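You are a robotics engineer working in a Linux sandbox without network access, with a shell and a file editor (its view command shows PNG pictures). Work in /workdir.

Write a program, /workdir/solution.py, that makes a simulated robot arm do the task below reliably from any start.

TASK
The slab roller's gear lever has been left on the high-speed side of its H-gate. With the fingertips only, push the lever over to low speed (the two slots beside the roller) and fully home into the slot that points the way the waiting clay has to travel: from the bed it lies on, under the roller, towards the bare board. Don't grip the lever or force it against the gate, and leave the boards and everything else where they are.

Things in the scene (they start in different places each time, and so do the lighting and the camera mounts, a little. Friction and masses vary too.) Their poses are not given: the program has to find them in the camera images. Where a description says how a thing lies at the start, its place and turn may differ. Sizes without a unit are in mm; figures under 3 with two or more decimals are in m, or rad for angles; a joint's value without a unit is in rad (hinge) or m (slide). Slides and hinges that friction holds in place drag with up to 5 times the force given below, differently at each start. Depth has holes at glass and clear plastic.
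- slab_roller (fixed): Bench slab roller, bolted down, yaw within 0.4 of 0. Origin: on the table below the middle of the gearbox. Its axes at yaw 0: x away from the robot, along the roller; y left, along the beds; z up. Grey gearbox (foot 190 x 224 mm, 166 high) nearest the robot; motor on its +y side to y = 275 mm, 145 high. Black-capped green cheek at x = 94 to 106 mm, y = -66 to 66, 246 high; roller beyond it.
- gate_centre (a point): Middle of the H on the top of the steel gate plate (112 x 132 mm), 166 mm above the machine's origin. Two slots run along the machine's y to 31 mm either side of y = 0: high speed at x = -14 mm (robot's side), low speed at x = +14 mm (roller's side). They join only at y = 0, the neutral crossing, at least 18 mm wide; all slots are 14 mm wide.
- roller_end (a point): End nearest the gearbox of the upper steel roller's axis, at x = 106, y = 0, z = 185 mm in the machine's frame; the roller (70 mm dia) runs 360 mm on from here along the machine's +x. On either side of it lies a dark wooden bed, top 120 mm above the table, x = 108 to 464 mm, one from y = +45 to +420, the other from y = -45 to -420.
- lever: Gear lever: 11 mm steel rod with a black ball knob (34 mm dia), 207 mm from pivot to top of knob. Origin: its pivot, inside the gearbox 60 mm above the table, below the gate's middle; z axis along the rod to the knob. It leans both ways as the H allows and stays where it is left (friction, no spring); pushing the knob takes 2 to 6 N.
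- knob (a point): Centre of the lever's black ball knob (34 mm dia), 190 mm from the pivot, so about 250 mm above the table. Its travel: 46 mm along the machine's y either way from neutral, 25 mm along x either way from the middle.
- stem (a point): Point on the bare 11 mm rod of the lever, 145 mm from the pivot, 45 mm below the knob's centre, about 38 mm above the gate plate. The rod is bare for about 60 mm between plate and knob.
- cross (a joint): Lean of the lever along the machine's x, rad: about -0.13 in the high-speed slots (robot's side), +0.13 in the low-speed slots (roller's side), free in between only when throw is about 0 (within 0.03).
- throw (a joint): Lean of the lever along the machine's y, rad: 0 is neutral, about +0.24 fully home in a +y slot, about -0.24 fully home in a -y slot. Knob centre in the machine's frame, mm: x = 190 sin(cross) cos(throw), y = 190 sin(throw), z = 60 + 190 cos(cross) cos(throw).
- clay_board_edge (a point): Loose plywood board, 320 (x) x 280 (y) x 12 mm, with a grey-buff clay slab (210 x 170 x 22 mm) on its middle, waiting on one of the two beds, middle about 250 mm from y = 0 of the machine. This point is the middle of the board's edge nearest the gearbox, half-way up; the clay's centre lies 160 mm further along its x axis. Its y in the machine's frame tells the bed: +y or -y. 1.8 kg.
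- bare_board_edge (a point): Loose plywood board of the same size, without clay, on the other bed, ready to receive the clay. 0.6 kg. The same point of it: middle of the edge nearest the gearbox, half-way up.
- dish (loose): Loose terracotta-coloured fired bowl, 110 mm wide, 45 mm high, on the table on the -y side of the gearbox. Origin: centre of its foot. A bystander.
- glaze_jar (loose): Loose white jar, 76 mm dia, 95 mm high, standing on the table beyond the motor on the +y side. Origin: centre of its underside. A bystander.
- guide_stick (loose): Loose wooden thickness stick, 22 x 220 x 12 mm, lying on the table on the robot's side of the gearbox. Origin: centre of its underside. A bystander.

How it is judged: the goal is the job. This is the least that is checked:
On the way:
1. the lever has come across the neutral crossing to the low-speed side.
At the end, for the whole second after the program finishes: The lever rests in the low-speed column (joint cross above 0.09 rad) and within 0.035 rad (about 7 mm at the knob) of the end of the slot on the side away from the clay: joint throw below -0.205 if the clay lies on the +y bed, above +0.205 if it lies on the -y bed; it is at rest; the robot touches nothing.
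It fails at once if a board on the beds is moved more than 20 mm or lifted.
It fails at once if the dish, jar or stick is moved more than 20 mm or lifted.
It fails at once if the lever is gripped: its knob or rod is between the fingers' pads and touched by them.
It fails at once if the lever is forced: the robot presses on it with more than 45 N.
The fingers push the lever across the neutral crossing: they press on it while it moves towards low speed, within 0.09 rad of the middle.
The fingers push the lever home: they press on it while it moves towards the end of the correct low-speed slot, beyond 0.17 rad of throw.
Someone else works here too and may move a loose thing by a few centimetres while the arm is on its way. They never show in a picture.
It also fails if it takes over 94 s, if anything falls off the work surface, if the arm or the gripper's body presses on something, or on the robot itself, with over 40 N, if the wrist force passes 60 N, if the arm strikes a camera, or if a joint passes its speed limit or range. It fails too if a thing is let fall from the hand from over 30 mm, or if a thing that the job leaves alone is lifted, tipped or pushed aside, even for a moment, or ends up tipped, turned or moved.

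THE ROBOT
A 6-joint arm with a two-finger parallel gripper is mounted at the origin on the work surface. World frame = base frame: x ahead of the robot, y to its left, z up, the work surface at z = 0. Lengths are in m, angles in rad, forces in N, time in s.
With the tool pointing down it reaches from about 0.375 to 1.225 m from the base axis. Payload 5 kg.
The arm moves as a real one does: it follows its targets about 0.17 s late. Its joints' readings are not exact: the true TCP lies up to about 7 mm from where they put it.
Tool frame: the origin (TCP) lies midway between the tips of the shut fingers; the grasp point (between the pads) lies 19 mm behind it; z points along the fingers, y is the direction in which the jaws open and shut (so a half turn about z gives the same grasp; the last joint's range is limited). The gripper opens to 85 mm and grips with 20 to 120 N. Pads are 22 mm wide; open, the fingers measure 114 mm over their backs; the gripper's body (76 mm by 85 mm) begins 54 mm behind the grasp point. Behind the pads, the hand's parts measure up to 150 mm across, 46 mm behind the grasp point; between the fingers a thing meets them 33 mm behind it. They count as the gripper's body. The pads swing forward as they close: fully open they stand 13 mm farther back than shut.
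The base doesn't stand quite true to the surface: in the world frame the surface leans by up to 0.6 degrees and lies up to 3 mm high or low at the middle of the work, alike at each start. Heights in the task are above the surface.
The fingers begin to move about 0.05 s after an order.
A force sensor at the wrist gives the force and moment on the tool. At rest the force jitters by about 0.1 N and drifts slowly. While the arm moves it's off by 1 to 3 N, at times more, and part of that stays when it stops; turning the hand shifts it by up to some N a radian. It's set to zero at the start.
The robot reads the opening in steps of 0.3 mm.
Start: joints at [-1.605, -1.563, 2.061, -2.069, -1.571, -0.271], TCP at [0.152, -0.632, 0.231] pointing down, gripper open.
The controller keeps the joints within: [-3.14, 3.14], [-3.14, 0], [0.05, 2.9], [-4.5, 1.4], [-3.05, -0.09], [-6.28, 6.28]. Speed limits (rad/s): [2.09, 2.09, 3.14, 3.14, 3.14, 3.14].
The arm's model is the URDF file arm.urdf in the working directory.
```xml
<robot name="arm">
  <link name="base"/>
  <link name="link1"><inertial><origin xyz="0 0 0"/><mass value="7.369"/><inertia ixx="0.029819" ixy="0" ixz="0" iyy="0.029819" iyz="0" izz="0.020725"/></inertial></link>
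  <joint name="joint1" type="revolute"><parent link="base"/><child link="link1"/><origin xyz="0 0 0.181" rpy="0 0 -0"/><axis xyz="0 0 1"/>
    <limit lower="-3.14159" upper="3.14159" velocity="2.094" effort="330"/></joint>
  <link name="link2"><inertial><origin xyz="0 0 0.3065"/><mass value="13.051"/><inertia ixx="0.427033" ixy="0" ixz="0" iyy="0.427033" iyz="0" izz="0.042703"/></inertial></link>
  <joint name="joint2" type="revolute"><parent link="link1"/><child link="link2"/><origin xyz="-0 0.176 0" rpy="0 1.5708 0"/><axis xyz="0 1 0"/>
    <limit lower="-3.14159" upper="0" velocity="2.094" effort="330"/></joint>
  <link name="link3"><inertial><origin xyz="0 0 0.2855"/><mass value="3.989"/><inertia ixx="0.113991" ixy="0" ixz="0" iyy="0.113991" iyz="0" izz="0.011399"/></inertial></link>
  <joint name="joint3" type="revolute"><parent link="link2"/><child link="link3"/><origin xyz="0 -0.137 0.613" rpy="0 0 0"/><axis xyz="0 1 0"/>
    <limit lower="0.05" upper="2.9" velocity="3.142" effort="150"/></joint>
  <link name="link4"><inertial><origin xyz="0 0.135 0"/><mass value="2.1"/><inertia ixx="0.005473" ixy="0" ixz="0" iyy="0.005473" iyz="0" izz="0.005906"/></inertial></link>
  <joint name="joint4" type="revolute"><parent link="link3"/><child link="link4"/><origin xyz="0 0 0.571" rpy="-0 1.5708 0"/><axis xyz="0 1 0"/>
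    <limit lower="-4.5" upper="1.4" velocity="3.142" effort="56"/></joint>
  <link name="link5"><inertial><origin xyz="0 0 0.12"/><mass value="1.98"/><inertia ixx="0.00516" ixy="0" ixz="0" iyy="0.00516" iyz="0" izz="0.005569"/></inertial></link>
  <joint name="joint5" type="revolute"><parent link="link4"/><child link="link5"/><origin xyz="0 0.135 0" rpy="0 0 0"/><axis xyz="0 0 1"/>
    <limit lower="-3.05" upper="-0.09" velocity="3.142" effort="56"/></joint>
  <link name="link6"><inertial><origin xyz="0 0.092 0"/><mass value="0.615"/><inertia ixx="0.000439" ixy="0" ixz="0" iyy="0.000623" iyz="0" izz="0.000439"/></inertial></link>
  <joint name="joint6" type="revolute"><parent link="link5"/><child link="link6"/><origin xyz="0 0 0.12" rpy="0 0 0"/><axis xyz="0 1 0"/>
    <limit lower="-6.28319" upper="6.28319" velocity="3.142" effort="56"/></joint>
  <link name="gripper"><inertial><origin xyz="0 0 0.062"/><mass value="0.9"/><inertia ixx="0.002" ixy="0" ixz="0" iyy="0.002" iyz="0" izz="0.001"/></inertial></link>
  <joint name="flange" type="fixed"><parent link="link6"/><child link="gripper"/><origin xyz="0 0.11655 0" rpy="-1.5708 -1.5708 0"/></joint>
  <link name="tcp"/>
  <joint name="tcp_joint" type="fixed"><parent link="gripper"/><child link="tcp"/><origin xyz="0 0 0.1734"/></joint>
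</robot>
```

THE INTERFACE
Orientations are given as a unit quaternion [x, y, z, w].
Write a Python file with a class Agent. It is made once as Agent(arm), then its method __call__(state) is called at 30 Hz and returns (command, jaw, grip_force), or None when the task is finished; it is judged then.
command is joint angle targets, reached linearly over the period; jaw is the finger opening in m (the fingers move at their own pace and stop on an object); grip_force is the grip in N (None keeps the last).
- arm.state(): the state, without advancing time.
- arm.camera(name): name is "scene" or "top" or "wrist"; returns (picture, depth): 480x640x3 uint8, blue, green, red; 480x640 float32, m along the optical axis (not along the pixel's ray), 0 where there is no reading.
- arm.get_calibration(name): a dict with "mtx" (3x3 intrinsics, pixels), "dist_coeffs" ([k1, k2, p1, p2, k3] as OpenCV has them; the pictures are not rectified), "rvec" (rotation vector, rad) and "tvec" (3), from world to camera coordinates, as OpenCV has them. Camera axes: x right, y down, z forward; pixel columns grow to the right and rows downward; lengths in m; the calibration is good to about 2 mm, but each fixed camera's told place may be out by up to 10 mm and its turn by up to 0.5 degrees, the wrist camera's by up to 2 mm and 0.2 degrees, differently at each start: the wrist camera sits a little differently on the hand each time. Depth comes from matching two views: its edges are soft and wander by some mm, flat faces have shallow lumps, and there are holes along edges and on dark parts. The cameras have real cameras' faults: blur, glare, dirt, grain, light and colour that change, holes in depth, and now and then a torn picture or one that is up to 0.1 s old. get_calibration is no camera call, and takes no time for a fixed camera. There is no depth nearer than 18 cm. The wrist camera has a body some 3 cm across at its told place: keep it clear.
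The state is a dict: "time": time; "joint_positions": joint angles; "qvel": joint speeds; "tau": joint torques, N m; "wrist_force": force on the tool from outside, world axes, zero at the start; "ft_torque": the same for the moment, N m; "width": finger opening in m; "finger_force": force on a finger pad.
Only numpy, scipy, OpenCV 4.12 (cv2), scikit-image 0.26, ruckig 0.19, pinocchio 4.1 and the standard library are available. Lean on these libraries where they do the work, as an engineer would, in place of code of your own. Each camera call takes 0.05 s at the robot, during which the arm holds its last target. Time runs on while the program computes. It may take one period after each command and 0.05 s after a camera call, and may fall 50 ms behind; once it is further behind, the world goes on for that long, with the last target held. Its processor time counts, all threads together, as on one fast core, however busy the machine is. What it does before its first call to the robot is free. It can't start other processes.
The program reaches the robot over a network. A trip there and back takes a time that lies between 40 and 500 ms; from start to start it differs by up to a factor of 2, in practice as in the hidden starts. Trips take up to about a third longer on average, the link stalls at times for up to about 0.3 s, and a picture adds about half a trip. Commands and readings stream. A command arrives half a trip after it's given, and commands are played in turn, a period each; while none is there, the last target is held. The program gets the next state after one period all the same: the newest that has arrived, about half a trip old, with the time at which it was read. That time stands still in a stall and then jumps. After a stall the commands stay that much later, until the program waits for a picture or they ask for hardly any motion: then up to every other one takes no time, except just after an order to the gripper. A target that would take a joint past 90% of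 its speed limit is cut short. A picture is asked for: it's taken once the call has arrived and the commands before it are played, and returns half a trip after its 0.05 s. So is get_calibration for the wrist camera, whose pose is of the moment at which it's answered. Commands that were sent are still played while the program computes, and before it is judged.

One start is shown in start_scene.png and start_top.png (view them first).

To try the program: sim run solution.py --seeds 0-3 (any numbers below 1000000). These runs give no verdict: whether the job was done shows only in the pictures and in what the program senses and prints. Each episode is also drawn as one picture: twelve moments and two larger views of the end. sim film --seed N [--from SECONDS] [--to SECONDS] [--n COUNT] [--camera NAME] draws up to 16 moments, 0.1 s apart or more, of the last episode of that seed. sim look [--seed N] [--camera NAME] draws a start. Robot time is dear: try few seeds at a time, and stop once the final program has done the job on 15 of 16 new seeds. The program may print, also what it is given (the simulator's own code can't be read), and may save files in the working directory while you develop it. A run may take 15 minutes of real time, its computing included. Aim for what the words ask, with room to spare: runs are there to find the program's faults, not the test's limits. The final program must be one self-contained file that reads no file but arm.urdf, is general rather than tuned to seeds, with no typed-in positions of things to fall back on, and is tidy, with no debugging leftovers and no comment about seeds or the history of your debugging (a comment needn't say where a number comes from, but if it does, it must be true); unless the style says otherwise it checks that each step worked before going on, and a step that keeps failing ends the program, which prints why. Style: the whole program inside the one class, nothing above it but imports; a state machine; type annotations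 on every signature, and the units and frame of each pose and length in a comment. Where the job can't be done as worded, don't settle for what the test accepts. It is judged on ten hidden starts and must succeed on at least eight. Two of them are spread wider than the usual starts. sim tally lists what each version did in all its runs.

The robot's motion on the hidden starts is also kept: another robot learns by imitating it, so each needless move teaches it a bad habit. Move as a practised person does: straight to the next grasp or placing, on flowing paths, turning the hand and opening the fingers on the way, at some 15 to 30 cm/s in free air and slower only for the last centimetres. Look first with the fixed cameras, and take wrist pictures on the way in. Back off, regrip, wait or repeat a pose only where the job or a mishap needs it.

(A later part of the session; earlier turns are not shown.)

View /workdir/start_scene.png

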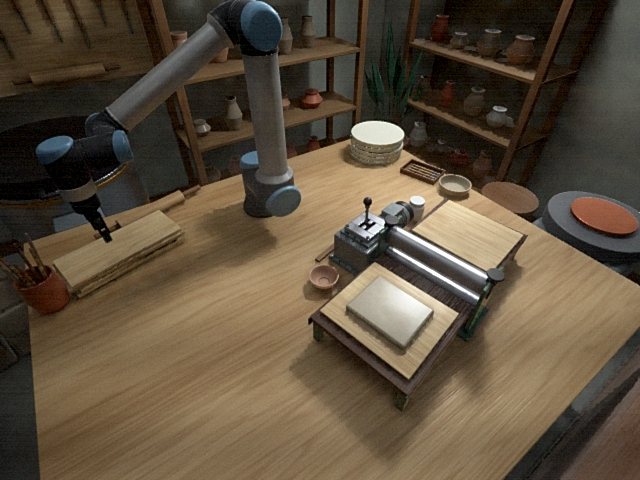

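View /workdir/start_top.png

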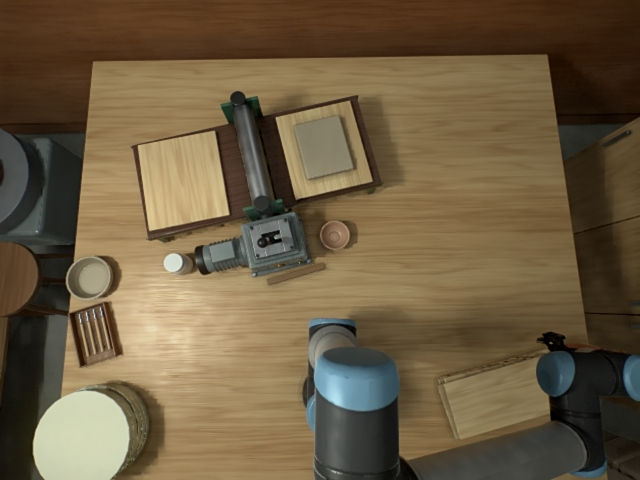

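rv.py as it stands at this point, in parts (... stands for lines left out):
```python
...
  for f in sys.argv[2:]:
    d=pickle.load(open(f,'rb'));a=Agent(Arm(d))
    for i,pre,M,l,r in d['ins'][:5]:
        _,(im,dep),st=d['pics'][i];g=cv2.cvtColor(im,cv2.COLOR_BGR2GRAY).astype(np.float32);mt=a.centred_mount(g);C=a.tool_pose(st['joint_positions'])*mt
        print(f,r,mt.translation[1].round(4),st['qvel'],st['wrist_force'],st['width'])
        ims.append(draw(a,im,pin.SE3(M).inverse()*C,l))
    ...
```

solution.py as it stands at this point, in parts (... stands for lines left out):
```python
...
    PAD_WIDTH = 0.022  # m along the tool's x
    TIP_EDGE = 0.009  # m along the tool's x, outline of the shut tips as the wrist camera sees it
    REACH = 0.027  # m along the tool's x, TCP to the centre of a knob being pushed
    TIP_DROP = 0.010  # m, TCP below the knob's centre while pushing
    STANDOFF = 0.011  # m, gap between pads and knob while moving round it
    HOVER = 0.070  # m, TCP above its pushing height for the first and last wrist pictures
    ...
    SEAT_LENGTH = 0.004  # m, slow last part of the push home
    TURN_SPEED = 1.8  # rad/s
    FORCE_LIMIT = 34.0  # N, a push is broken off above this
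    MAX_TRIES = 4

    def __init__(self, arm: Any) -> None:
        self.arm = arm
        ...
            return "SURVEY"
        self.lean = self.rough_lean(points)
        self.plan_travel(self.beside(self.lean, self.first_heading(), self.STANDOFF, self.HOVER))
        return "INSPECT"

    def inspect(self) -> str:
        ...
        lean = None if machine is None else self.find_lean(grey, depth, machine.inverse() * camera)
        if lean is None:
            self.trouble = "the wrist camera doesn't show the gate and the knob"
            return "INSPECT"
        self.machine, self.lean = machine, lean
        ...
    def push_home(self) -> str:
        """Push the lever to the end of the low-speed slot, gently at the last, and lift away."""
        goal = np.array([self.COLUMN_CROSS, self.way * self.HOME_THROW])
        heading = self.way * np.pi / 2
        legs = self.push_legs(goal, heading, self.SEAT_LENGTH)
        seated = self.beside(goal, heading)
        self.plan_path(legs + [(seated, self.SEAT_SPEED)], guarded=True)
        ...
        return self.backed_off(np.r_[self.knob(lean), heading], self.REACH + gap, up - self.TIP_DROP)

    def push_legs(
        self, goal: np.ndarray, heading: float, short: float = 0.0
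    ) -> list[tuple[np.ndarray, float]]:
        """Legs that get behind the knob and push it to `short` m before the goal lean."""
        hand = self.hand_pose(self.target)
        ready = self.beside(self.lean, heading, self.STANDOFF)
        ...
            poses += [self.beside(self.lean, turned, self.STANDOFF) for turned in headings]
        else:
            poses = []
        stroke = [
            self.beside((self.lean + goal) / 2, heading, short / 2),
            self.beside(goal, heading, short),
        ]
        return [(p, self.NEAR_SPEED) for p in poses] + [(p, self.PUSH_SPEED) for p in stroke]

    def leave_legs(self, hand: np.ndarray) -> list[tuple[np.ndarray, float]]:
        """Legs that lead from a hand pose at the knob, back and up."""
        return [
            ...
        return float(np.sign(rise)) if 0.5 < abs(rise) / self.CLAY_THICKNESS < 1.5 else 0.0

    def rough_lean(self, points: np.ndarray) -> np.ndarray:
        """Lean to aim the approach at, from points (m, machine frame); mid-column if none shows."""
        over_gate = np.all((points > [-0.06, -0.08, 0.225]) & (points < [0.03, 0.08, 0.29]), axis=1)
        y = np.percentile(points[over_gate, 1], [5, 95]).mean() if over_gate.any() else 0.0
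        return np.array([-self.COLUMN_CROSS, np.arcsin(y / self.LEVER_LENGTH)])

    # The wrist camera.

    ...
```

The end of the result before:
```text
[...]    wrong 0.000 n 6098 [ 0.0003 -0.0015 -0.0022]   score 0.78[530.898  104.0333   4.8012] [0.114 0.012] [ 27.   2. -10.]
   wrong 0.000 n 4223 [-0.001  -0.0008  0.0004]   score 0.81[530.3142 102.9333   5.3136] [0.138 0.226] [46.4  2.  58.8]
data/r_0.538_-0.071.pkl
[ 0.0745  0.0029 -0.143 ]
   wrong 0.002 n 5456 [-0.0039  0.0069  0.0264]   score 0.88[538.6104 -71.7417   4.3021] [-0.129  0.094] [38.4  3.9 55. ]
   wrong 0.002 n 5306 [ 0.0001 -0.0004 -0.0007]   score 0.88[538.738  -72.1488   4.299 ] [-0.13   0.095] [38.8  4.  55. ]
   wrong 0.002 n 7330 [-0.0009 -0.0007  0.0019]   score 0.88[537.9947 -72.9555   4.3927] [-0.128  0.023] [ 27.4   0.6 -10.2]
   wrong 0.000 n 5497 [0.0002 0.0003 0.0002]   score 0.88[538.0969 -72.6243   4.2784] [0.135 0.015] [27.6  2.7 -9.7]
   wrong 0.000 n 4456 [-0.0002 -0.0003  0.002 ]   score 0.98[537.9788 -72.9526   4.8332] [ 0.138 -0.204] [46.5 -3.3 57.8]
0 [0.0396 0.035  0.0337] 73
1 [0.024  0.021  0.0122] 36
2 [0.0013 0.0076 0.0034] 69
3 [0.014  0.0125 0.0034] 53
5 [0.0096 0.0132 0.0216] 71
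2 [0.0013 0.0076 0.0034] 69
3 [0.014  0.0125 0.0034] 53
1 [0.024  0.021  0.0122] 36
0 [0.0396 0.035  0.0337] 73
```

```bash
cd /workdir; python - <<'E'
s=open('solution.py').read()
def rep(a,b):
    global s
    assert s.count(a)==1,a
    s=s.replace(a,b)
def span(a,b,new):
    global s
    i=s.index(a);j=s.index(b,i);s=s[:i]+new+s[j:]
span("        heading = self.way * np.pi / 2\n",'        return "INSPECT"','''        legs = self.push_legs(goal, self.way * np.pi / 2, self.SEAT_SPEED)
        self.plan_path(legs, guarded=True)
        self.plan_path(self.leave_legs(legs[-1][0]), guarded=True)
''')
rep("self, goal: np.ndarray, heading: float, short: float = 0.0","self, goal: np.ndarray, heading: float, end_speed: float = PUSH_SPEED")
rep("push it to `short` m before the goal lean.","push it to the goal lean, arriving at `end_speed` m/s.")
span("        stroke = [\n","    def leave_legs",'''        legs = [(pose, self.NEAR_SPEED) for pose in poses]
        # The touched side of the knob rises as the lever leans away, and the pads go with it.
        rise = self.KNOB_RADIUS * float(np.linalg.norm(goal - self.lean))  # m
        lead = self.RETRY_LEAD * (self.tries[self.phase] - 1)  # m
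        end = self.beside(goal, heading, -lead, rise)
        stroke = np.linalg.norm(self.knob(goal) - self.knob(self.lean))  # m
        if stroke > 2 * self.SEAT_LENGTH:
            legs.append((self.beside((self.lean + goal) / 2, heading, 0.0, rise / 2), self.PUSH_SPEED))
        return legs + [(self.backed_off(end, self.SEAT_LENGTH), self.PUSH_SPEED), (end, end_speed)]

''')
rep("TIP_DROP = 0.010  # m, TCP below the knob's centre while pushing","TIP_DROP = 0.012  # m, TCP below the knob's centre as a push begins")
rep("    MAX_TRIES = 4\n","    RETRY_LEAD = 0.001  # m, each repeat of a push goes this much farther\n    MAX_TRIES = 4\n")
rep("""        return np.array([-self.COLUMN_CROSS, np.arcsin(y / self.LEVER_LENGTH)])
""","""        throw = np.arcsin(y / self.LEVER_LENGTH) if abs(y) > self.KNOB_RADIUS / 2 else 0.0
        return np.array([-self.COLUMN_CROSS, throw])
""")
rep("mid-column if none shows","neutral if in doubt")
open('solution.py','w').write(s)
E
sed -i 's/mt=a.centred_mount(g);/mt=mt if i>1 else a.upright(-a.tip_error(dep),-a.seam_error(g),0)*a.mount;/' rv.py
mkdir -p data/old; mv data/r_* data/old; cat solution.py tail.py > dbg.py; sim run dbg.py --seeds 5-10
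```

```text
seed 5: ran (15.37 s, 0.39 s of it while the program computed)
  peaks (forces smoothed over 0.04 s; joint_speed as a share of its limit): {'wrist_N': 9.72, 'joint_speed': 0.62}
  printed:
    survey INSPECT [0.4438 0.1536 0.    ] -1.0 [-0.134 -0.16 ]
    4.75 NEUTRAL [-0.124 -0.132] [440.2 159.1   4.8] knob-in-hand [ 47.7   2.2 -52.1] Fmax 3.4
    6.77 CROSS [-0.125 -0.002] [441.2 158.7   4.5] knob-in-hand [26.7 -0.5  9.1] Fmax 9.7
    9.73 HOME [ 0.127 -0.001] [442.  158.7   4.2] knob-in-hand [26.8  0.4  7.6] Fmax 10.6
    The lever is home in low speed: cross 0.135, throw -0.234 rad.
    13.95 FINISH [ 0.135 -0.234] [442.1 159.1   4.9] knob-in-hand [ 47.8   0.2 -60.9] Fmax 12.0
    data/r_0.442_0.159.pkl
seed 6: ran (12.98 s, 0.31 s of it while the program computed)
  peaks (forces smoothed over 0.04 s; joint_speed as a share of its limit): {'wrist_N': 8.92, 'joint_speed': 0.6}
  printed:
    survey INSPECT [0.4783 0.1513 0.    ] -1.0 [-0.134  0.   ]
    4.91 CROSS [-0.124 -0.009] [478.2 161.3   7.7] knob-in-hand [ 40.4   8.5 -50.1] Fmax 3.1
    7.39 HOME [ 0.131 -0.009] [480.  159.5   7.3] knob-in-hand [28.3 -2.   7.5] Fmax 7.7
    The lever is home in low speed: cross 0.134, throw -0.232 rad.
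    11.55 FINISH [ 0.134 -0.232] [479.7 158.5   8.7] knob-in-hand [ 48.6  -0.4 -59.6] Fmax 9.6
    data/r_0.480_0.158.pkl
seed 7: ran (13.44 s, 0.32 s of it while the program computed)
  peaks (forces smoothed over 0.04 s; joint_speed as a share of its limit): {'wrist_N': 13.19, 'joint_speed': 0.6}
  printed:
    survey INSPECT [0.4739 0.1003 0.    ] 1.0 [-0.134  0.   ]
    4.92 CROSS [-0.132 -0.022] [473.  110.2   4.8] knob-in-hand [ 35.2   5.3 -53.2] Fmax 3.0
    7.56 HOME [ 0.126 -0.023] [474.2 107.7   4.9] knob-in-hand [27.5 -2.4  8. ] Fmax 10.0
    The lever is home in low speed: cross 0.136, throw 0.238 rad.
    11.93 FINISH [0.136 0.238] [473.3 107.5   5. ] knob-in-hand [ 48.7   0.6 -62.1] Fmax 13.9
    data/r_0.473_0.108.pkl
seed 8: ran (14.96 s, 0.38 s of it while the program computed)
  peaks (forces smoothed over 0.04 s; joint_speed as a share of its limit): {'wrist_N': 8.26, 'joint_speed': 0.61}
  printed:
    survey INSPECT [0.4403 0.1205 0.    ] -1.0 [-0.134 -0.049]
    4.58 NEUTRAL [-0.133 -0.052] [434.9 130.1   5.3] knob-in-hand [ 47.9   2.9 -52.7] Fmax 5.5
    6.30 CROSS [-0.134  0.006] [435.7 129.1   5.4] knob-in-hand [27.6 -0.  10.7] Fmax 8.0
    9.31 HOME [0.128 0.006] [437.2 128.9   5.1] knob-in-hand [27.6 -0.5  7.4] Fmax 7.8
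    The lever is home in low speed: cross 0.137, throw -0.235 rad.
    13.53 FINISH [ 0.137 -0.235] [436.3 128.7   5.6] knob-in-hand [ 48.4  -0.5 -61.4] Fmax 7.2
    data/r_0.436_0.129.pkl
seed 9: ran (15.22 s, 0.41 s of it while the program computed)
  peaks (forces smoothed over 0.04 s; joint_speed as a share of its limit): {'wrist_N': 9.02, 'joint_speed': 0.62}
  printed:
    survey INSPECT [ 0.4767 -0.1003  0.    ] -1.0 [-0.134  0.114]
    4.34 NEUTRAL [-0.127  0.096] [466.5 -99.6   3.7] knob-in-hand [ 39.3  -9.1 -53.8] Fmax 2.3
    6.36 CROSS [-0.128  0.006] [ 466.3 -100.8    4. ] knob-in-hand [27.  -0.7 10.6] Fmax 9.0
    9.45 HOME [ 0.131 -0.003] [ 466.4 -100.2    3.9] knob-in-hand [27.  -1.1  7.5] Fmax 9.6
    The lever is home in low speed: cross 0.139, throw -0.234 rad.
    13.76 FINISH [ 0.139 -0.234] [ 465.8 -100.7    4.2] knob-in-hand [ 48.4   0.3 -61.4] Fmax 7.7
    data/r_0.466_-0.101.pkl
seed 10: ran (14.62 s, 0.43 s of it while the program computed)
  peaks (forces smoothed over 0.04 s; joint_speed as a share of its limit): {'wrist_N': 12.03, 'joint_speed': 0.59}
  printed:
    survey INSPECT [ 0.4833 -0.1889  0.    ] 1.0 [-0.134 -0.089]
    3.57 NEUTRAL [-0.129 -0.102] [ 485.2 -182.4    3.9] knob-in-hand [ 41.9  -1.4 -54.2] Fmax 3.3
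    5.73 CROSS [-0.129 -0.004] [ 486.  -182.6    3.6] knob-in-hand [26.9 -0.5  9.4] Fmax 8.1
    8.78 HOME [ 0.124 -0.001] [ 487.4 -183.2    3.3] knob-in-hand [26.9  0.3  7.6] Fmax 8.3
    The lever is home in low speed: cross 0.137, throw 0.241 rad.
    13.16 FINISH [0.137 0.241] [ 486.  -184.3    4.3] knob-in-hand [ 48.2   0.6 -61.3] Fmax 12.0
    data/r_0.486_-0.184.pkl
seed 5 drawn, picture: /workdir/pics/film_19_5.png
seed 6 drawn, picture: /workdir/pics/film_19_6.png
seed 7 drawn, picture: /workdir/pics/film_19_7.png
seed 8 drawn, picture: /workdir/pics/film_19_8.png
seed 9 drawn, picture: /workdir/pics/film_19_9.png
seed 10 drawn, picture: /workdir/pics/film_19_10.png
6 run
```

View /workdir/pics/film_19_10.png

```bash
cd /workdir; python rv.py 1 data/r_0.486_-0.184.pkl | tail -32; python z.py data/r_* | grep -o 'wrong [0-9.]* n [0-9]*\|score [0-9.]*' | paste - - | sort | sed -n '1p;$p'; cat solution.py; awk 'length>100{print FILENAME": "FNR": "length}' solution.py; which black ruff
```

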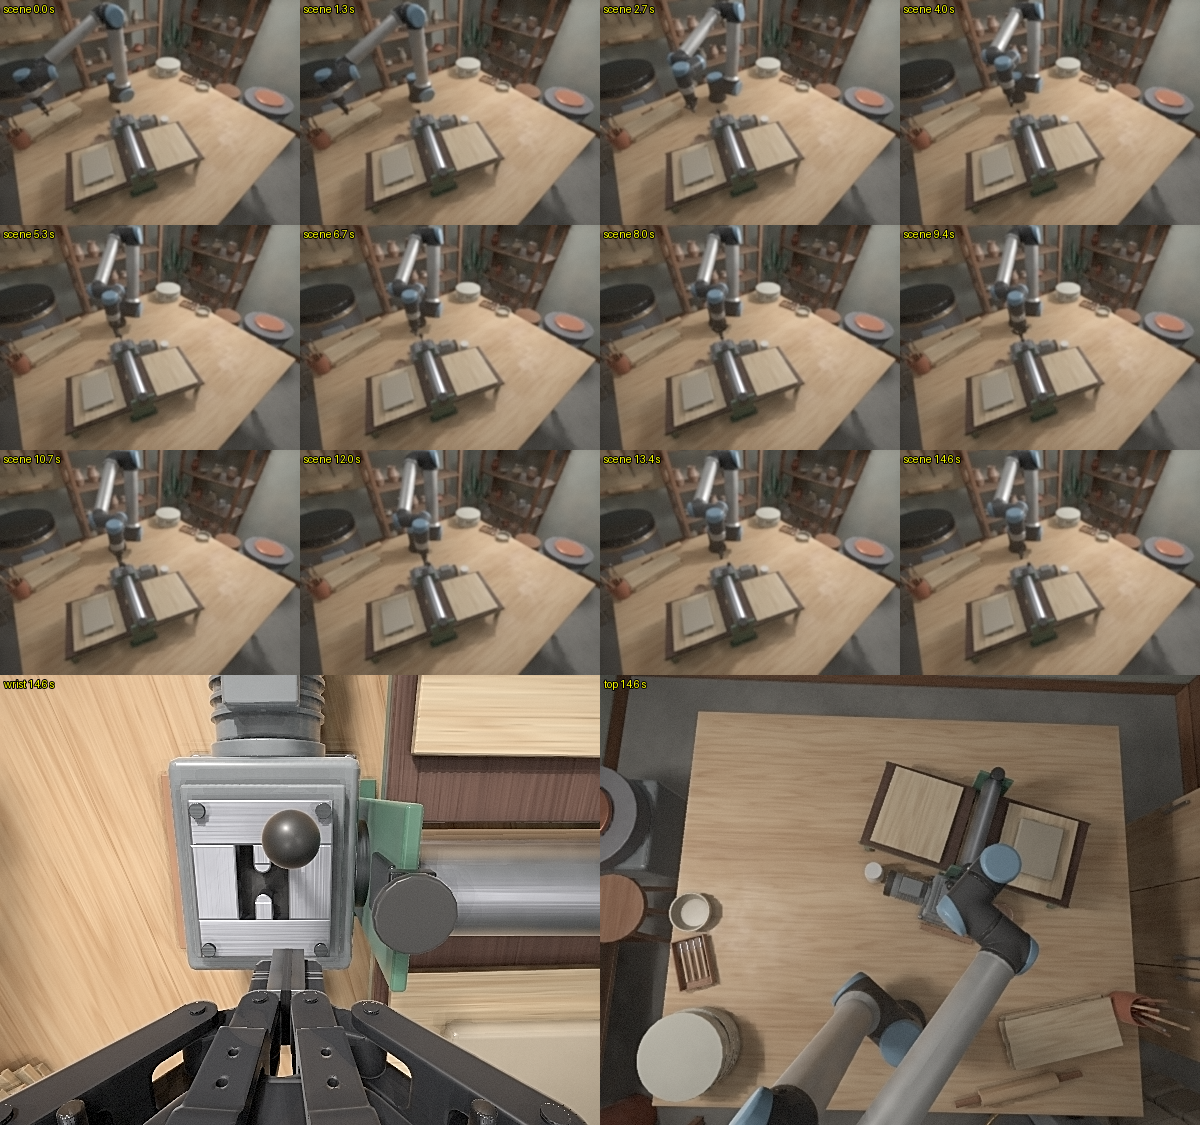

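```text
9.58 3 [ -9.5 -10.1 236.5   0.3] [  3.  -29.7 235.6] [-0.1 -0.8 -0.4] 0.0
9.68 3 [ -8.3 -15.1 235.9   0.5] [  8.8 -33.1 235.6] [ 0.3 -0.1 -0.5] 0.0
9.78 3 [ -5.1 -20.9 235.7   0.6] [ 15.2 -35.4 235.6] [ 0.5 -1.7 -0. ] 0.0
9.88 3 [ -1.2 -25.5 235.7   0.8] [ 21.3 -36.  235.6] [ 0.1 -0.9  0.5] 0.0
9.98 3 [  4.4 -29.9 235.6   1. ] [ 24.3 -33.5 235.6] [ 0.3 -0.6 -0.7] 0.0
10.08 3 [ 10.3 -33.  235.6   1.2] [ 24.8 -28.8 235.7] [ 0.5 -2.3  0. ] 0.0
10.19 3 [ 16.8 -34.9 235.6   1.4] [ 24.9 -23.8 235.8] [ 1.2 -0.9  0.3] 0.0
10.27 3 [ 20.4 -34.7 235.6   1.5] [ 25.  -18.8 235.9] [ 0.6 -1.8  0.6] 0.0
10.38 3 [ 23.4 -31.7 235.7   1.5] [ 25.1 -13.8 236. ] [ 2.1 -0.6 -0.1] 0.0
10.47 3 [ 24.3 -28.2 235.7   1.6] [ 25.2  -8.8 236.1] [ 1.8 -1.2 -0.2] 0.0
10.57 3 [ 24.8 -23.5 235.9   1.6] [ 25.3  -3.8 236. ] [-1.5 -6.3  1.4] -0.0
10.68 3 [ 25.  -18.2 236.1   1.6] [ 25.5   1.1 235.7] [-2.4 -6.7  2.7] -0.0
10.78 3 [ 25.2 -13.7 236.2   1.6] [ 25.6   6.1 235.1] [-2.4 -6.2  3.4] -0.0
10.88 3 [ 25.3  -8.3 236.3   1.6] [ 25.7  11.  234.6] [-2.4 -6.1  2.4] -0.0
10.98 3 [ 25.4  -3.3 236.1   1.6] [ 25.7  14.8 234.2] [-1.4 -5.2  2.2] -0.0
11.08 3 [ 25.7   1.6 235.8   1.6] [ 25.8  16.9 234.1] [ 0.5 -8.1  2.5] 0.0
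11.19 3 [ 25.9   6.8 235.4   1.6] [ 25.8  18.3 234.1] [ 3.  -8.4  1.3] 0.0
11.28 3 [ 26.   10.9 235.    1.6] [ 25.8  19.  234.1] [ 2.1 -7.7  1.7] 0.0
11.38 3 [ 26.   14.1 234.6   1.6] [ 25.8  19.1 234.1] [ 2.1 -7.3  0.6] 0.0
11.47 3 [ 25.9  16.2 234.4   1.6] [ 25.8  19.1 234.1] [ 2.6 -7.2 -0.9] 0.0
11.57 3 [ 25.9  17.6 234.3   1.6] [ 25.8  19.1 234.1] [ 3.5 -8.  -2.3] 0.0
11.68 3 [ 25.9  18.2 234.3   1.6] [ 25.8  19.1 234.1] [  3.6 -10.7  -3.2] 0.0
11.78 3 [ 25.9  18.4 234.2   1.6] [ 25.8  17.9 234.2] [  3.8 -11.2  -3.5] 0.0
11.87 3 [ 25.9  18.5 234.2   1.6] [ 25.8  14.4 237.2] [  3.8 -11.5  -3.7] 0.0
11.97 3 [ 25.9  18.4 234.2   1.6] [ 25.8  10.5 247.7] [  3.7 -11.2  -3.7] 0.0
12.09 3 [ 25.8  17.9 234.3   1.6] [ 25.8   7.1 262.1] [ 1.9 -1.5 -1. ] 0.0
12.18 3 [ 25.6  16.2 235.8   1.6] [ 25.8   3.6 276.7] [ 1.5 -0.4 -0.9] 0.0
12.29 3 [ 25.6  12.8 242.9   1.6] [ 25.8   0.2 291. ] [ 1.3 -1.3 -1. ] 0.0
12.38 3 [ 25.7   9.6 253.2   1.6] [ 25.8  -2.2 301.3] [ 1.2 -0.1 -0.1] 0.0
12.48 3 [ 25.9   6.1 266.6   1.6] [ 25.8  -2.8 304. ] [ 0.9 -0.4 -0.5] 0.0
12.57 3 [ 26.    2.9 279.4   1.6] [ 25.8  -2.9 304.1] [ 0.6 -0.8  0.1] 0.0
12.69 3 [ 26.1  -0.4 293.5   1.6] [ 25.8  -2.9 304.1] [ 1.9 -0.6 -0.2] 0.0
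wrong 0.000 n 4097	score 1.01
wrong 0.002 n 7931	score 0.91
from collections import deque
from typing import Any, Callable, Optional

import cv2
import numpy as np
import pinocchio as pin
from scipy import ndimage, optimize


class Agent:
    """Pushes the slab roller's gear lever to neutral, across, and home into low speed.

    Every push is made with the tips of the shut pads, on their camera side, so the hand circles
    the knob between pushes and the wrist camera can check each result.

    States: SURVEY -> INSPECT -> (NEUTRAL | CROSS | HOME) -> INSPECT -> ... -> FINISH -> END.

    Units are m, rad, N and s. Frames: "world" is the robot's base; "machine" lies on the table
    below the gate, x along the roller, y along the beds; "tool" is the TCP's.
    A lean is the lever's (cross, throw), rad. A hand pose is the TCP's (x, y, z, heading), m and
    rad in the machine frame, with the fingers pointing down and the tool's x along the heading.
    """

    PERIOD = 1 / 30  # s

    # The machine from above, as boxes (x from, x to, y from, y to, top); m, machine frame.
    OUTLINE = (
        (0.108, 0.464, -0.420, 0.420, 0.128),  # beds and boards
        (-0.080, 0.080, -0.095, 0.095, 0.140),  # gearbox
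        (-0.056, 0.056, -0.066, 0.066, 0.166),  # gate plate
        (-0.045, 0.045, 0.095, 0.275, 0.130),  # motor
        (0.106, 0.466, -0.032, 0.032, 0.212),  # roller
        (0.094, 0.106, -0.066, 0.066, 0.246),  # cheek
    )
    BOARD_MIDDLE = (0.286, 0.250)  # x and |y|; m, machine frame
    CLAY_THICKNESS = 0.022  # m
    GATE_HEIGHT = 0.166  # m, machine frame
    PIVOT_HEIGHT = 0.060  # m, machine frame
    LEVER_LENGTH = 0.190  # m, pivot to the knob's centre
    KNOB_RADIUS = 0.017  # m

    COLUMN_CROSS = 0.134  # rad, middle of the low-speed column; high speed is its mirror image
    HOME_THROW = 0.238  # rad, end of a slot
    COLUMN_SLACK = 0.020  # rad, accepted shortfall of cross
    NEUTRAL_SLACK = 0.024  # rad, accepted throw for crossing
    HOME_SLACK = 0.016  # rad, accepted shortfall of throw

    PAD_WIDTH = 0.022  # m along the tool's x
    TIP_EDGE = 0.009  # m along the tool's x, outline of the shut tips as the wrist camera sees it
    REACH = 0.027  # m along the tool's x, TCP to the centre of a knob being pushed
    TIP_DROP = 0.012  # m, TCP below the knob's centre as a push begins
    STANDOFF = 0.011  # m, gap between pads and knob while moving round it
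    HOVER = 0.070  # m, TCP above its pushing height for the first and last wrist pictures

    TRAVEL_SPEED = 0.29  # m/s
    NEAR_SPEED = 0.15  # m/s
    PUSH_SPEED = 0.05  # m/s
    SEAT_SPEED = 0.015  # m/s
    SEAT_LENGTH = 0.004  # m, slow last part of the push home
    TURN_SPEED = 1.8  # rad/s
    FORCE_LIMIT = 34.0  # N, a push is broken off above this
    RETRY_LEAD = 0.001  # m, each repeat of a push goes this much farther
    MAX_TRIES = 4

    def __init__(self, arm: Any) -> None:
        self.arm = arm
        self.model = pin.buildModelFromUrdf("arm.urdf")
        self.data = self.model.createData()
        self.tcp = self.model.getFrameId("tcp")
        self.handlers: dict[str, Callable[[], str]] = {
            "SURVEY": self.survey,
            "INSPECT": self.inspect,
            "NEUTRAL": self.push_to_neutral,
            "CROSS": self.push_across,
            "HOME": self.push_home,
            "FINISH": self.finish,
        }
        self.phase = "SURVEY"
        self.tries = dict.fromkeys(self.handlers, 0)
        self.trouble = ""  # why the present state has to be tried again
        self.plan: deque[np.ndarray] = deque()  # joint targets still to be sent, rad
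        self.target = np.array(arm.state()["joint_positions"])  # last joint target, rad
        self.free_force: Optional[np.ndarray] = None  # N, world axes, untouched above the lever
        self.guarded = False  # whether the wrist force may break off the present motion
        self.machine = pin.SE3.Identity()  # machine frame in the world, m
        self.lean = np.zeros(2)  # rad, as last seen
        self.way = 0.0  # sign of the machine's y along which the clay has to travel
        self.lens = arm.get_calibration("wrist")
        # Wrist camera in the tool frame, m.
        self.mount = self.tool_pose(self.target).inverse() * self.camera_pose(self.lens)
        self.wrist_rays = self.pixel_rays(self.lens)

    def __call__(self, state: dict[str, Any]) -> Optional[tuple[np.ndarray, float, float]]:
        if self.guarded and self.contact_force(state) > self.FORCE_LIMIT:
            self.relieve(state)
        while not self.plan:
            self.guarded = False
            if self.phase == "END":
                return None
            self.tries[self.phase] += 1
            if self.tries[self.phase] > self.MAX_TRIES:
                print(f"Giving up after {self.MAX_TRIES} tries at {self.phase}: {self.trouble}.")
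                self.phase = "FINISH"
            self.phase = self.handlers[self.phase]()
        self.target = self.plan.popleft()
        return self.target, 0.0, 40.0  # fingers shut throughout; opening in m, grip in N

    # States: each may plan a motion, and returns the state that follows it.

    def survey(self) -> str:
        """Find machine, clay and knob with the top camera, and travel to above the first push."""
        calibration = self.arm.get_calibration("top")
        depth = self.arm.camera("top")[1]
        points = self.cloud(depth, self.pixel_rays(calibration), self.camera_pose(calibration))
        points = self.level_with_table(points)
        machine = None if points is None else self.find_machine(points)
        if machine is None:
            self.trouble = "the top camera doesn't show the slab roller"
            return "SURVEY"
        points = self.transform(machine.inverse(), points)  # m, machine frame
        self.machine, self.way = machine, self.find_way(points)
        if not self.way:
            self.trouble = "it isn't clear which bed holds the clay"
            return "SURVEY"
        self.lean = self.rough_lean(points)
        self.plan_travel(self.beside(self.lean, self.first_heading(), self.STANDOFF, self.HOVER))
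        return "INSPECT"

    def inspect(self) -> str:
        """Measure gate and lever with the wrist camera, and choose the next push from that."""
        picture, depth = self.arm.camera("wrist")
        state = self.arm.state()
        grey = cv2.cvtColor(picture, cv2.COLOR_BGR2GRAY).astype(np.float32)
        if self.free_force is None:  # first look: the fingers are clear of the knob and its shadow
            self.free_force = np.array(state["wrist_force"])
            self.mount = self.upright(-self.tip_error(depth), -self.seam_error(grey), 0) * self.mount
        camera = self.tool_pose(state["joint_positions"]) * self.mount  # m, world
        machine = self.find_gate(depth, camera)
        lean = None if machine is None else self.find_lean(grey, depth, machine.inverse() * camera)
        if lean is None:
            self.trouble = "the wrist camera doesn't show the gate and the knob"
            return "INSPECT"
        self.machine, self.lean = machine, lean
        self.tries["INSPECT"] = 0
        cross, throw = lean
        self.trouble = f"the lever stays at cross {cross:.3f}, throw {throw:.3f} rad"
        in_slot = abs(throw) > 3 * self.NEUTRAL_SLACK
        if cross > self.COLUMN_CROSS - self.COLUMN_SLACK or (cross > 0 and in_slot):
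            if throw * self.way < self.HOME_THROW - self.HOME_SLACK:
                return "HOME"
            print(f"The lever is home in low speed: cross {cross:.3f}, throw {throw:.3f} rad.")
            return "FINISH"
        in_crossing = abs(cross) < self.COLUMN_CROSS / 2
        return "CROSS" if in_crossing or cross > 0 or self.is_neutral() else "NEUTRAL"

    def push_to_neutral(self) -> str:
        """Push the lever along the high-speed slot to the crossing."""
        goal = np.array([self.lean[0], 0.0])
        self.plan_path(self.push_legs(goal, self.first_heading()), guarded=True)
        return "INSPECT"

    def push_across(self) -> str:
        """Push the lever through the crossing to the middle of the low-speed column."""
        goal = np.array([self.COLUMN_CROSS, self.lean[1]])
        self.plan_path(self.push_legs(goal, 0.0), guarded=True)
        return "INSPECT"

    def push_home(self) -> str:
        """Push the lever to the end of the low-speed slot, gently at the last, and lift away."""
        goal = np.array([self.COLUMN_CROSS, self.way * self.HOME_THROW])
        legs = self.push_legs(goal, self.way * np.pi / 2, self.SEAT_SPEED)
        self.plan_path(legs, guarded=True)
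        self.plan_path(self.leave_legs(legs[-1][0]), guarded=True)
        return "INSPECT"

    def finish(self) -> str:
        """Lift the fingers away if they are still beside the knob."""
        hand = self.hand_pose(self.target)
        if self.free_force is not None and hand[2] < self.knob(self.lean)[2] + self.KNOB_RADIUS:
            self.plan_path(self.leave_legs(hand))
        return "END"

    def relieve(self, state: dict[str, Any]) -> None:
        """Break off a push that meets too much resistance, and take the pressure off."""
        print(f"Push broken off at {self.contact_force(state):.0f} N.")
        self.plan.clear()
        clear = self.backed_off(self.hand_pose(state["joint_positions"]), self.STANDOFF / 2)
        self.plan_path([(clear, self.NEAR_SPEED)], blend=0.1)

    def contact_force(self, state: dict[str, Any]) -> float:
        """Size of the force on the fingers, N."""
        return float(np.linalg.norm(state["wrist_force"] - self.free_force))

    # The lever, and paths round it. A leg is (hand pose to reach, speed in m/s).

    def knob(self, lean: np.ndarray) -> np.ndarray:
        """Centre of the knob (..., 3; m, machine frame) for leans (..., 2)."""
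        cross, throw = lean[..., 0], lean[..., 1]
        rod = [np.sin(cross) * np.cos(throw), np.sin(throw), np.cos(cross) * np.cos(throw)]
        return self.LEVER_LENGTH * np.stack(rod, -1) + [0, 0, self.PIVOT_HEIGHT]

    def is_neutral(self) -> bool:
        """Whether the lever is lined up with the crossing."""
        return bool(abs(self.lean[1]) < self.NEUTRAL_SLACK)

    def first_heading(self) -> float:
        """Direction (rad, machine frame) in which to push a lever on the high-speed side."""
        return 0.0 if self.is_neutral() else -np.sign(self.lean[1]) * np.pi / 2

    @staticmethod
    def backed_off(hand: np.ndarray, back: float, up: float = 0.0) -> np.ndarray:
        """A hand pose moved back against its heading, and up; both in m."""
        return hand + [-back * np.cos(hand[3]), -back * np.sin(hand[3]), up, 0]

    def beside(
        self, lean: np.ndarray, heading: float, gap: float = 0.0, up: float = 0.0
    ) -> np.ndarray:
        """Hand pose facing the knob across a gap, and up from pushing height; both in m."""
        return self.backed_off(np.r_[self.knob(lean), heading], self.REACH + gap, up - self.TIP_DROP)

    def push_legs(
        self, goal: np.ndarray, heading: float, end_speed: float = PUSH_SPEED
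    ) -> list[tuple[np.ndarray, float]]:
        """Legs that get behind the knob and push it to the goal lean, arriving at `end_speed` m/s."""
        hand = self.hand_pose(self.target)
        ready = self.beside(self.lean, heading, self.STANDOFF)
        clearance = self.TIP_DROP + self.KNOB_RADIUS + self.STANDOFF  # m above pushing height
        if hand[2] > ready[2] + clearance:
            poses = [self.backed_off(ready, 0.0, clearance), ready]
        elif abs(heading - hand[3]) > np.pi / 4:
            headings = np.linspace(hand[3], heading, 13)[2:]
            poses = [self.backed_off(hand, self.STANDOFF / 2)]
            poses += [self.beside(self.lean, turned, self.STANDOFF) for turned in headings]
        else:
            poses = []
        legs = [(pose, self.NEAR_SPEED) for pose in poses]
        # The touched side of the knob rises as the lever leans away, and the pads go with it.
        rise = self.KNOB_RADIUS * float(np.linalg.norm(goal - self.lean))  # m
        lead = self.RETRY_LEAD * (self.tries[self.phase] - 1)  # m
        end = self.beside(goal, heading, -lead, rise)
        stroke = np.linalg.norm(self.knob(goal) - self.knob(self.lean))  # m
        if stroke > 2 * self.SEAT_LENGTH:
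            legs.append((self.beside((self.lean + goal) / 2, heading, 0.0, rise / 2), self.PUSH_SPEED))
        return legs + [(self.backed_off(end, self.SEAT_LENGTH), self.PUSH_SPEED), (end, end_speed)]
< truncated lines 279-306 >
...in.computeFrameJacobian(self.model, self.data, joints, self.tcp)
            step = np.linalg.solve(jacobian, error)
            joints = joints + step * min(1.0, 0.2 / np.abs(step).max())
        return joints

    def sample(self, knots: np.ndarray, durations: list[float], blend: float) -> np.ndarray:
        """One sample a period along the knots, eased over `blend` s, then held for the arm's lag."""
        times = np.r_[0.0, np.cumsum(durations)]
        ticks = np.arange(-blend / 2, times[-1] + blend / 2 + 0.2, self.PERIOD)
        path = np.column_stack([np.interp(ticks, times, column) for column in knots.T])
        window = np.hanning(2 * round(blend / 2 / self.PERIOD) + 1)
        return ndimage.convolve1d(path, window / window.sum(), axis=0, mode="nearest")

    def plan_travel(self, hand: np.ndarray) -> None:
        """Plan one swing about the base to a hand pose."""
        facing_roller = self.solve_joints(np.r_[hand[:3], 0.0], self.target)
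        knots = np.linspace(self.target, self.solve_joints(hand, facing_roller), 20)
        places = [self.tool_pose(joints).translation.copy() for joints in knots]  # m, world
        lengths = np.linalg.norm(np.diff(places, axis=0), axis=1)  # m
        self.plan.extend(self.sample(knots, list(lengths / self.TRAVEL_SPEED), 0.8))

    def plan_path(
        self, legs: list[tuple[np.ndarray, float]], guarded: bool = False, blend: float = 0.33
    ) -> None:
        """Add a flowing motion through the legs to the plan, with corners rounded over `blend` s."""
        joints = self.plan[-1] if self.plan else self.target
        knots = np.array([self.hand_pose(joints)] + [pose for pose, _ in legs])
        durations = [
            max(np.linalg.norm(step[:3]) / speed, abs(step[3]) / self.TURN_SPEED)
            for step, (_, speed) in zip(np.diff(knots, axis=0), legs)
        ]
        for hand in self.sample(knots, durations, blend):
            joints = self.solve_joints(hand, joints)
            self.plan.append(joints)
        self.guarded = guarded

    # Camera geometry.

    @staticmethod
    def camera_pose(calibration: dict[str, np.ndarray]) -> pin.SE3:
        """Camera frame in the world, m."""
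        rotation = cv2.Rodrigues(np.asarray(calibration["rvec"], float))[0]
        return pin.SE3(rotation, np.asarray(calibration["tvec"], float)).inverse()

    @staticmethod
    def upright(x: float, y: float, yaw: float, z: float = 0.0) -> pin.SE3:
        """Frame shifted by x, y, z (m) and turned by yaw (rad) within its parent."""
        return pin.SE3(pin.rpy.rpyToMatrix(0.0, 0.0, yaw), np.array([x, y, z]))

    @staticmethod
    def transform(frame: pin.SE3, points: np.ndarray) -> np.ndarray:
        """Points (..., 3; m) of a frame, given in its parent."""
        return points @ frame.rotation.T + frame.translation

    @staticmethod
    def pixel_rays(calibration: dict[str, np.ndarray]) -> np.ndarray:
        """Ray of every other pixel of every other row, at unit depth in the camera frame."""
        pixels = np.mgrid[:640:2, :480:2].T.reshape(-1, 1, 2).astype(np.float32)
        rays = cv2.undistortPoints(pixels, calibration["mtx"], calibration["dist_coeffs"])
        return np.c_[rays[:, 0], np.ones(len(rays))]

    def cloud(self, depth: np.ndarray, rays: np.ndarray, camera: pin.SE3) -> np.ndarray:
        """Points (m) of a depth picture, in the frame in which the camera's pose is given."""
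        ranges = depth[::2, ::2].reshape(-1, 1)
        return self.transform(camera, (rays * ranges)[ranges[:, 0] > 0])

    def project(self, points: np.ndarray) -> np.ndarray:
        """Wrist pixels (..., 2) of points (..., 3; m, camera frame)."""
        zero, lens = np.zeros(3), self.lens
        pixels = cv2.projectPoints(points.reshape(-1, 3), zero, zero, lens["mtx"], lens["dist_coeffs"])
        return pixels[0].reshape(*points.shape[:-1], 2).astype(np.float32)

    # The top camera.

    @staticmethod
    def level_with_table(points: np.ndarray) -> Optional[np.ndarray]:
        """The points (m, world) in front of the robot, with z measured from the table."""
        points = points[np.all((points > [0.2, -0.9, -0.04]) & (points < [1.4, 0.9, 0.32]), axis=1)]
        terms = np.c_[points[:, :2], np.ones(len(points))]
        heights = points[:, 2]
        for tolerance in (0.04, 0.012, 0.006):  # m
            table = np.abs(heights) < tolerance
            if table.sum() < 1000:
                return None
            heights = heights - terms @ np.linalg.lstsq(terms[table], heights[table], rcond=None)[0]
        return np.c_[points[:, :2], heights]

    def find_machine(self, points: np.ndarray) -> Optional[pin.SE3]:
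        """Machine frame in the world (m), by fitting its outline to levelled points (m, world)."""
        cell, half = 0.002, 300  # outline map: m a cell, and cells each way from the machine's origin
        outline = np.zeros((2 * half + 1, 2 * half + 1), np.float32)
        for *edges, top in self.OUTLINE:
            x0, x1, y0, y1 = np.round(np.array(edges) / cell).astype(int) + half
            outline[x0 : x1 + 1, y0 : y1 + 1] = top
        outline = cv2.GaussianBlur(outline, (0, 0), 3)

        def heights(pose: np.ndarray, places: np.ndarray) -> np.ndarray:
            """Heights (m) at places (m, world) of a machine at x, y, yaw (m and rad, world)."""
            local = self.transform(self.upright(*pose).inverse(), places)[..., :2]
            return ndimage.map_coordinates(outline, np.moveaxis(local, -1, 0) / cell + half, order=1)

        step, corner = 0.016, np.array([-0.2, -1.2])  # search grid; m, world
        seen = np.zeros((120, 150), np.float32)
        seen[tuple(np.round((points[:, :2] - corner) / step).astype(int).T)] = points[:, 2]
        patch = np.moveaxis(np.mgrid[-14:44, -40:41, 0:1][..., 0], 0, -1) * step  # m, world axes
        matches = []
        for yaw in np.arange(-0.7, 0.71, 0.04):
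            template = heights(np.array([0.0, 0.0, yaw]), patch)
            _, score, _, at = cv2.minMaxLoc(cv2.matchTemplate(seen, template, cv2.TM_CCOEFF_NORMED))
            matches.append((score, *(corner + step * np.array(at[::-1]) - patch[0, 0, :2]), yaw))
        score, *pose = max(matches)
        if score < 0.6:
            return None
        near = points[np.linalg.norm(points[:, :2] - pose[:2], axis=1) < 0.7]
        fit = optimize.least_squares(
            lambda p: heights(p, near) - near[:, 2], pose, loss="soft_l1", f_scale=0.02, ftol=1e-4
        )
        return self.upright(*fit.x)

    def find_way(self, points: np.ndarray) -> float:
        """Sign of y from the clay to the bare board, or 0 if unclear; points in m, machine frame."""
        x, y = self.BOARD_MIDDLE
        tops = [
            points[np.abs(points[:, :2] - [x, side * y]).max(axis=1) < 0.055, 2] for side in (-1, 1)
        ]
        if min(map(len, tops)) < 30:
            return 0.0
        rise = np.median(tops[0]) - np.median(tops[1])  # m
        return float(np.sign(rise)) if 0.5 < abs(rise) / self.CLAY_THICKNESS < 1.5 else 0.0

    def rough_lean(self, points: np.ndarray) -> np.ndarray:
        """Lean to aim the approach at, from points (m, machine frame); neutral if in doubt."""
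        over_gate = np.all((points > [-0.06, -0.08, 0.225]) & (points < [0.03, 0.08, 0.29]), axis=1)
        y = np.percentile(points[over_gate, 1], [5, 95]).mean() if over_gate.any() else 0.0
        throw = np.arcsin(y / self.LEVER_LENGTH) if abs(y) > self.KNOB_RADIUS / 2 else 0.0
        return np.array([-self.COLUMN_CROSS, throw])

    # The wrist camera.

    def at_tool_points(self, image: np.ndarray, points: np.ndarray) -> np.ndarray:
        """Values of a wrist image at a grid of points (m, tool frame)."""
        pixels = self.project(self.transform(self.mount.inverse(), points))
        return cv2.remap(image, pixels, None, cv2.INTER_NEAREST)

    def tip_error(self, depth: np.ndarray) -> float:
        """How far (m, tool x) the fingertips' outline shows out of place; 0 if it's unclear."""
        errors = np.arange(-25, 26) * 0.0002  # m, tool x
        across = np.linspace(-0.004, 0.004, 20)  # m, tool y
        tips = np.array([[(self.TIP_EDGE + x, y, 0) for x in errors] for y in across])
        past_tips = self.at_tool_points(depth, tips) > 0  # the fingers are too near to have depth
        edges = errors[past_tips.argmax(axis=1)][past_tips.any(axis=1) & ~past_tips[:, 0]]
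        return float(np.median(edges)) if len(edges) > len(across) / 2 else 0.0

    def seam_error(self, grey: np.ndarray) -> float:
        """How far (m, tool y) the shut pads' dark seam shows out of place; 0 if it's unclear."""
        across = np.arange(-60, 61) * 0.0002  # m, tool y
        along = np.linspace(-0.034, -0.016, 20)  # m, tool z
        face = np.array([[(self.PAD_WIDTH / 2, y, z) for y in across] for z in along])
        profile = ndimage.gaussian_filter1d(np.median(self.at_tool_points(grey, face), axis=0), 5)
        seams = np.arange(40, 81)
        contrast = (profile[seams - 18] + profile[seams + 18]) / 2 - profile[seams]
        best = int(np.argmax(contrast))
        clear = contrast[best] > 3 and 0 < best < len(seams) - 1
        return float(across[seams[best]]) if clear else 0.0

    @staticmethod
    def outside_plate(points: np.ndarray) -> np.ndarray:
        """Distance (m) in plan from the gate's steel, negative on it; points in m, machine frame."""
        x, y = np.abs(points[:, 0]), np.abs(points[:, 1])
        rim = np.maximum(x - 0.056, y - 0.066)
        opening = np.minimum(0.021 - x, 0.031 - y)
        divider = np.hypot(x, np.maximum(0.016 - y, 0)) - 0.007
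        return np.maximum(rim, np.minimum(opening, divider))

    def find_gate(self, depth: np.ndarray, camera: pin.SE3) -> Optional[pin.SE3]:
        """Machine frame in the world (m), refined on the gate plate; camera in the world (m)."""
        eye = self.machine.inverse() * camera
        points = self.cloud(depth, self.wrist_rays, eye)  # m, machine frame as known so far
        points = points[np.all(np.abs(points[:, :2]) < [0.09, 0.10], axis=1)]
        level = (self.outside_plate(points) < 0) & (np.abs(points[:, 2] - self.GATE_HEIGHT) < 0.025)
        if level.sum() < 500:
            return None
        top = np.median(points[level, 2])  # m

        # Points at the plate's height lie on steel; rays that got deeper passed beside it.
        steel = points[np.abs(points[:, 2] - top) < 0.005]
        rays = points[points[:, 2] < top - 0.013] - eye.translation
        passed = eye.translation + rays * (top - eye.translation[2]) / rays[:, 2:]
        marks = np.vstack([steel, passed])
        signs = np.r_[np.ones(len(steel)), -np.ones(len(passed))]

        def trespass(shift: np.ndarray, chosen: np.ndarray) -> np.ndarray:
            """How far (m) marks lie on the wrong side of a plate shifted by x, y, yaw (m, rad)."""
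            local = self.transform(self.upright(*shift).inverse(), marks[chosen])
            return signs[chosen] * self.outside_plate(local)

        shift, every = np.zeros(3), np.arange(len(marks))
        for band, scale in ((0.02, 0.003), (0.008, 0.002), (0.003, 0.001)):  # m
            close = every[np.abs(trespass(shift, every)) < band]
            shift = optimize.least_squares(
                lambda s: np.maximum(trespass(s, close) + 0.001, 0),
                shift, loss="soft_l1", f_scale=scale, x_scale=[0.01, 0.01, 0.1], ftol=1e-4,
            ).x
        misfit = trespass(shift, every)
        wrong = np.count_nonzero((misfit > 0.003) & (misfit < 0.015))  # farther out is the cheek
        if wrong > 0.03 * len(steel) or abs(shift[2]) > 0.08:
            return None
        return self.machine * self.upright(*shift, top - self.GATE_HEIGHT)

    @staticmethod
    def edge_field(image: np.ndarray) -> np.ndarray:
        """Slope of an image along columns and rows, levelling off at length 1 on clear edges."""
        slopes = np.dstack(np.gradient(cv2.GaussianBlur(image, (0, 0), 1.0))[::-1])
        return slopes / (np.linalg.norm(slopes, axis=2, keepdims=True) + 0.06)

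    def find_lean(self, grey: np.ndarray, depth: np.ndarray, eye: pin.SE3) -> Optional[np.ndarray]:
        """The lean whose knob best fits a disc in picture and depth; eye in the machine frame, m."""
        ranges = depth[::2, ::2]
        heights = self.transform(eye, self.wrist_rays * ranges.reshape(-1, 1))[:, 2]
        behind = (ranges > 0) & (heights.reshape(ranges.shape) < 0.22)  # lower than any knob
        behind = cv2.pyrUp(behind.astype(np.float32))
        edges = np.dstack([self.edge_field(np.log(grey + 20)), self.edge_field(behind)])
        angles = np.linspace(0, 2 * np.pi, 48, endpoint=False)[:, None]

        def best_of(crosses: np.ndarray, throws: np.ndarray, blur: float) -> tuple[np.ndarray, float]:
            """The best lean of a grid (rad) and its score, with edges spread by `blur` pixels."""
            leans = np.stack(np.meshgrid(crosses, throws), -1).reshape(-1, 2)
            centres = self.transform(eye.inverse(), self.knob(leans))  # m, camera frame
            right = np.cross([0, 1, 0], centres)
            axes = np.stack([right, np.cross(centres, right)], 1)
            axes *= self.KNOB_RADIUS / np.linalg.norm(axes, axis=2, keepdims=True)
            plus, minus = (self.project(centres[:, None] + side * axes) for side in (1, -1))
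            middle, radii = (plus + minus).mean(axis=1, keepdims=True) / 2, (plus - minus) / 2
            spokes = (np.cos(angles) * radii[:, :1] + np.sin(angles) * radii[:, 1:]).astype(np.float32)
            rim = cv2.remap(cv2.GaussianBlur(edges, (0, 0), blur), middle + spokes, None, cv2.INTER_LINEAR)
            outward = spokes / np.linalg.norm(spokes, axis=2, keepdims=True)
            lighter, deeper = (np.sum(part * outward, axis=2) for part in np.split(rim, 2, axis=2))
            seen_through = cv2.remap(behind, middle + 0.75 * spokes, None, cv2.INTER_NEAREST)
            # The slots are darker than the knob, and its left side borders on a shadow in depth.
            support = np.maximum(lighter, -0.7 * lighter) + deeper * (outward[..., 0] > 0)
            scores = (support - seen_through).mean(axis=1)
            return leans[np.argmax(scores)], float(scores.max())

        lean, _ = best_of(np.arange(-0.17, 0.171, 0.008), np.arange(-0.28, 0.281, 0.008), 2.0)
        fine = np.linspace(-0.01, 0.01, 21)  # rad
        lean, score = best_of(lean[0] + fine, lean[1] + fine, 0.7)
        return lean if score > 0.35 else None
solution.py: 136: 101
solution.py: 219: 101
solution.py: 224: 102
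solution.py: 243: 103
solution.py: 278: 101
solution.py: 296: 101
solution.py: 341: 103
solution.py: 361: 102
solution.py: 371: 101
solution.py: 392: 101
solution.py: 439: 101
solution.py: 488: 101
solution.py: 496: 102
solution.py: 505: 103
solution.py: 506: 107
which: no black in (/usr/local/sbin:/usr/local/bin:/usr/sbin:/usr/bin:/sbin:/bin)
which: no ruff in (/usr/local/sbin:/usr/local/bin:/usr/sbin:/usr/bin:/sbin:/bin)
```

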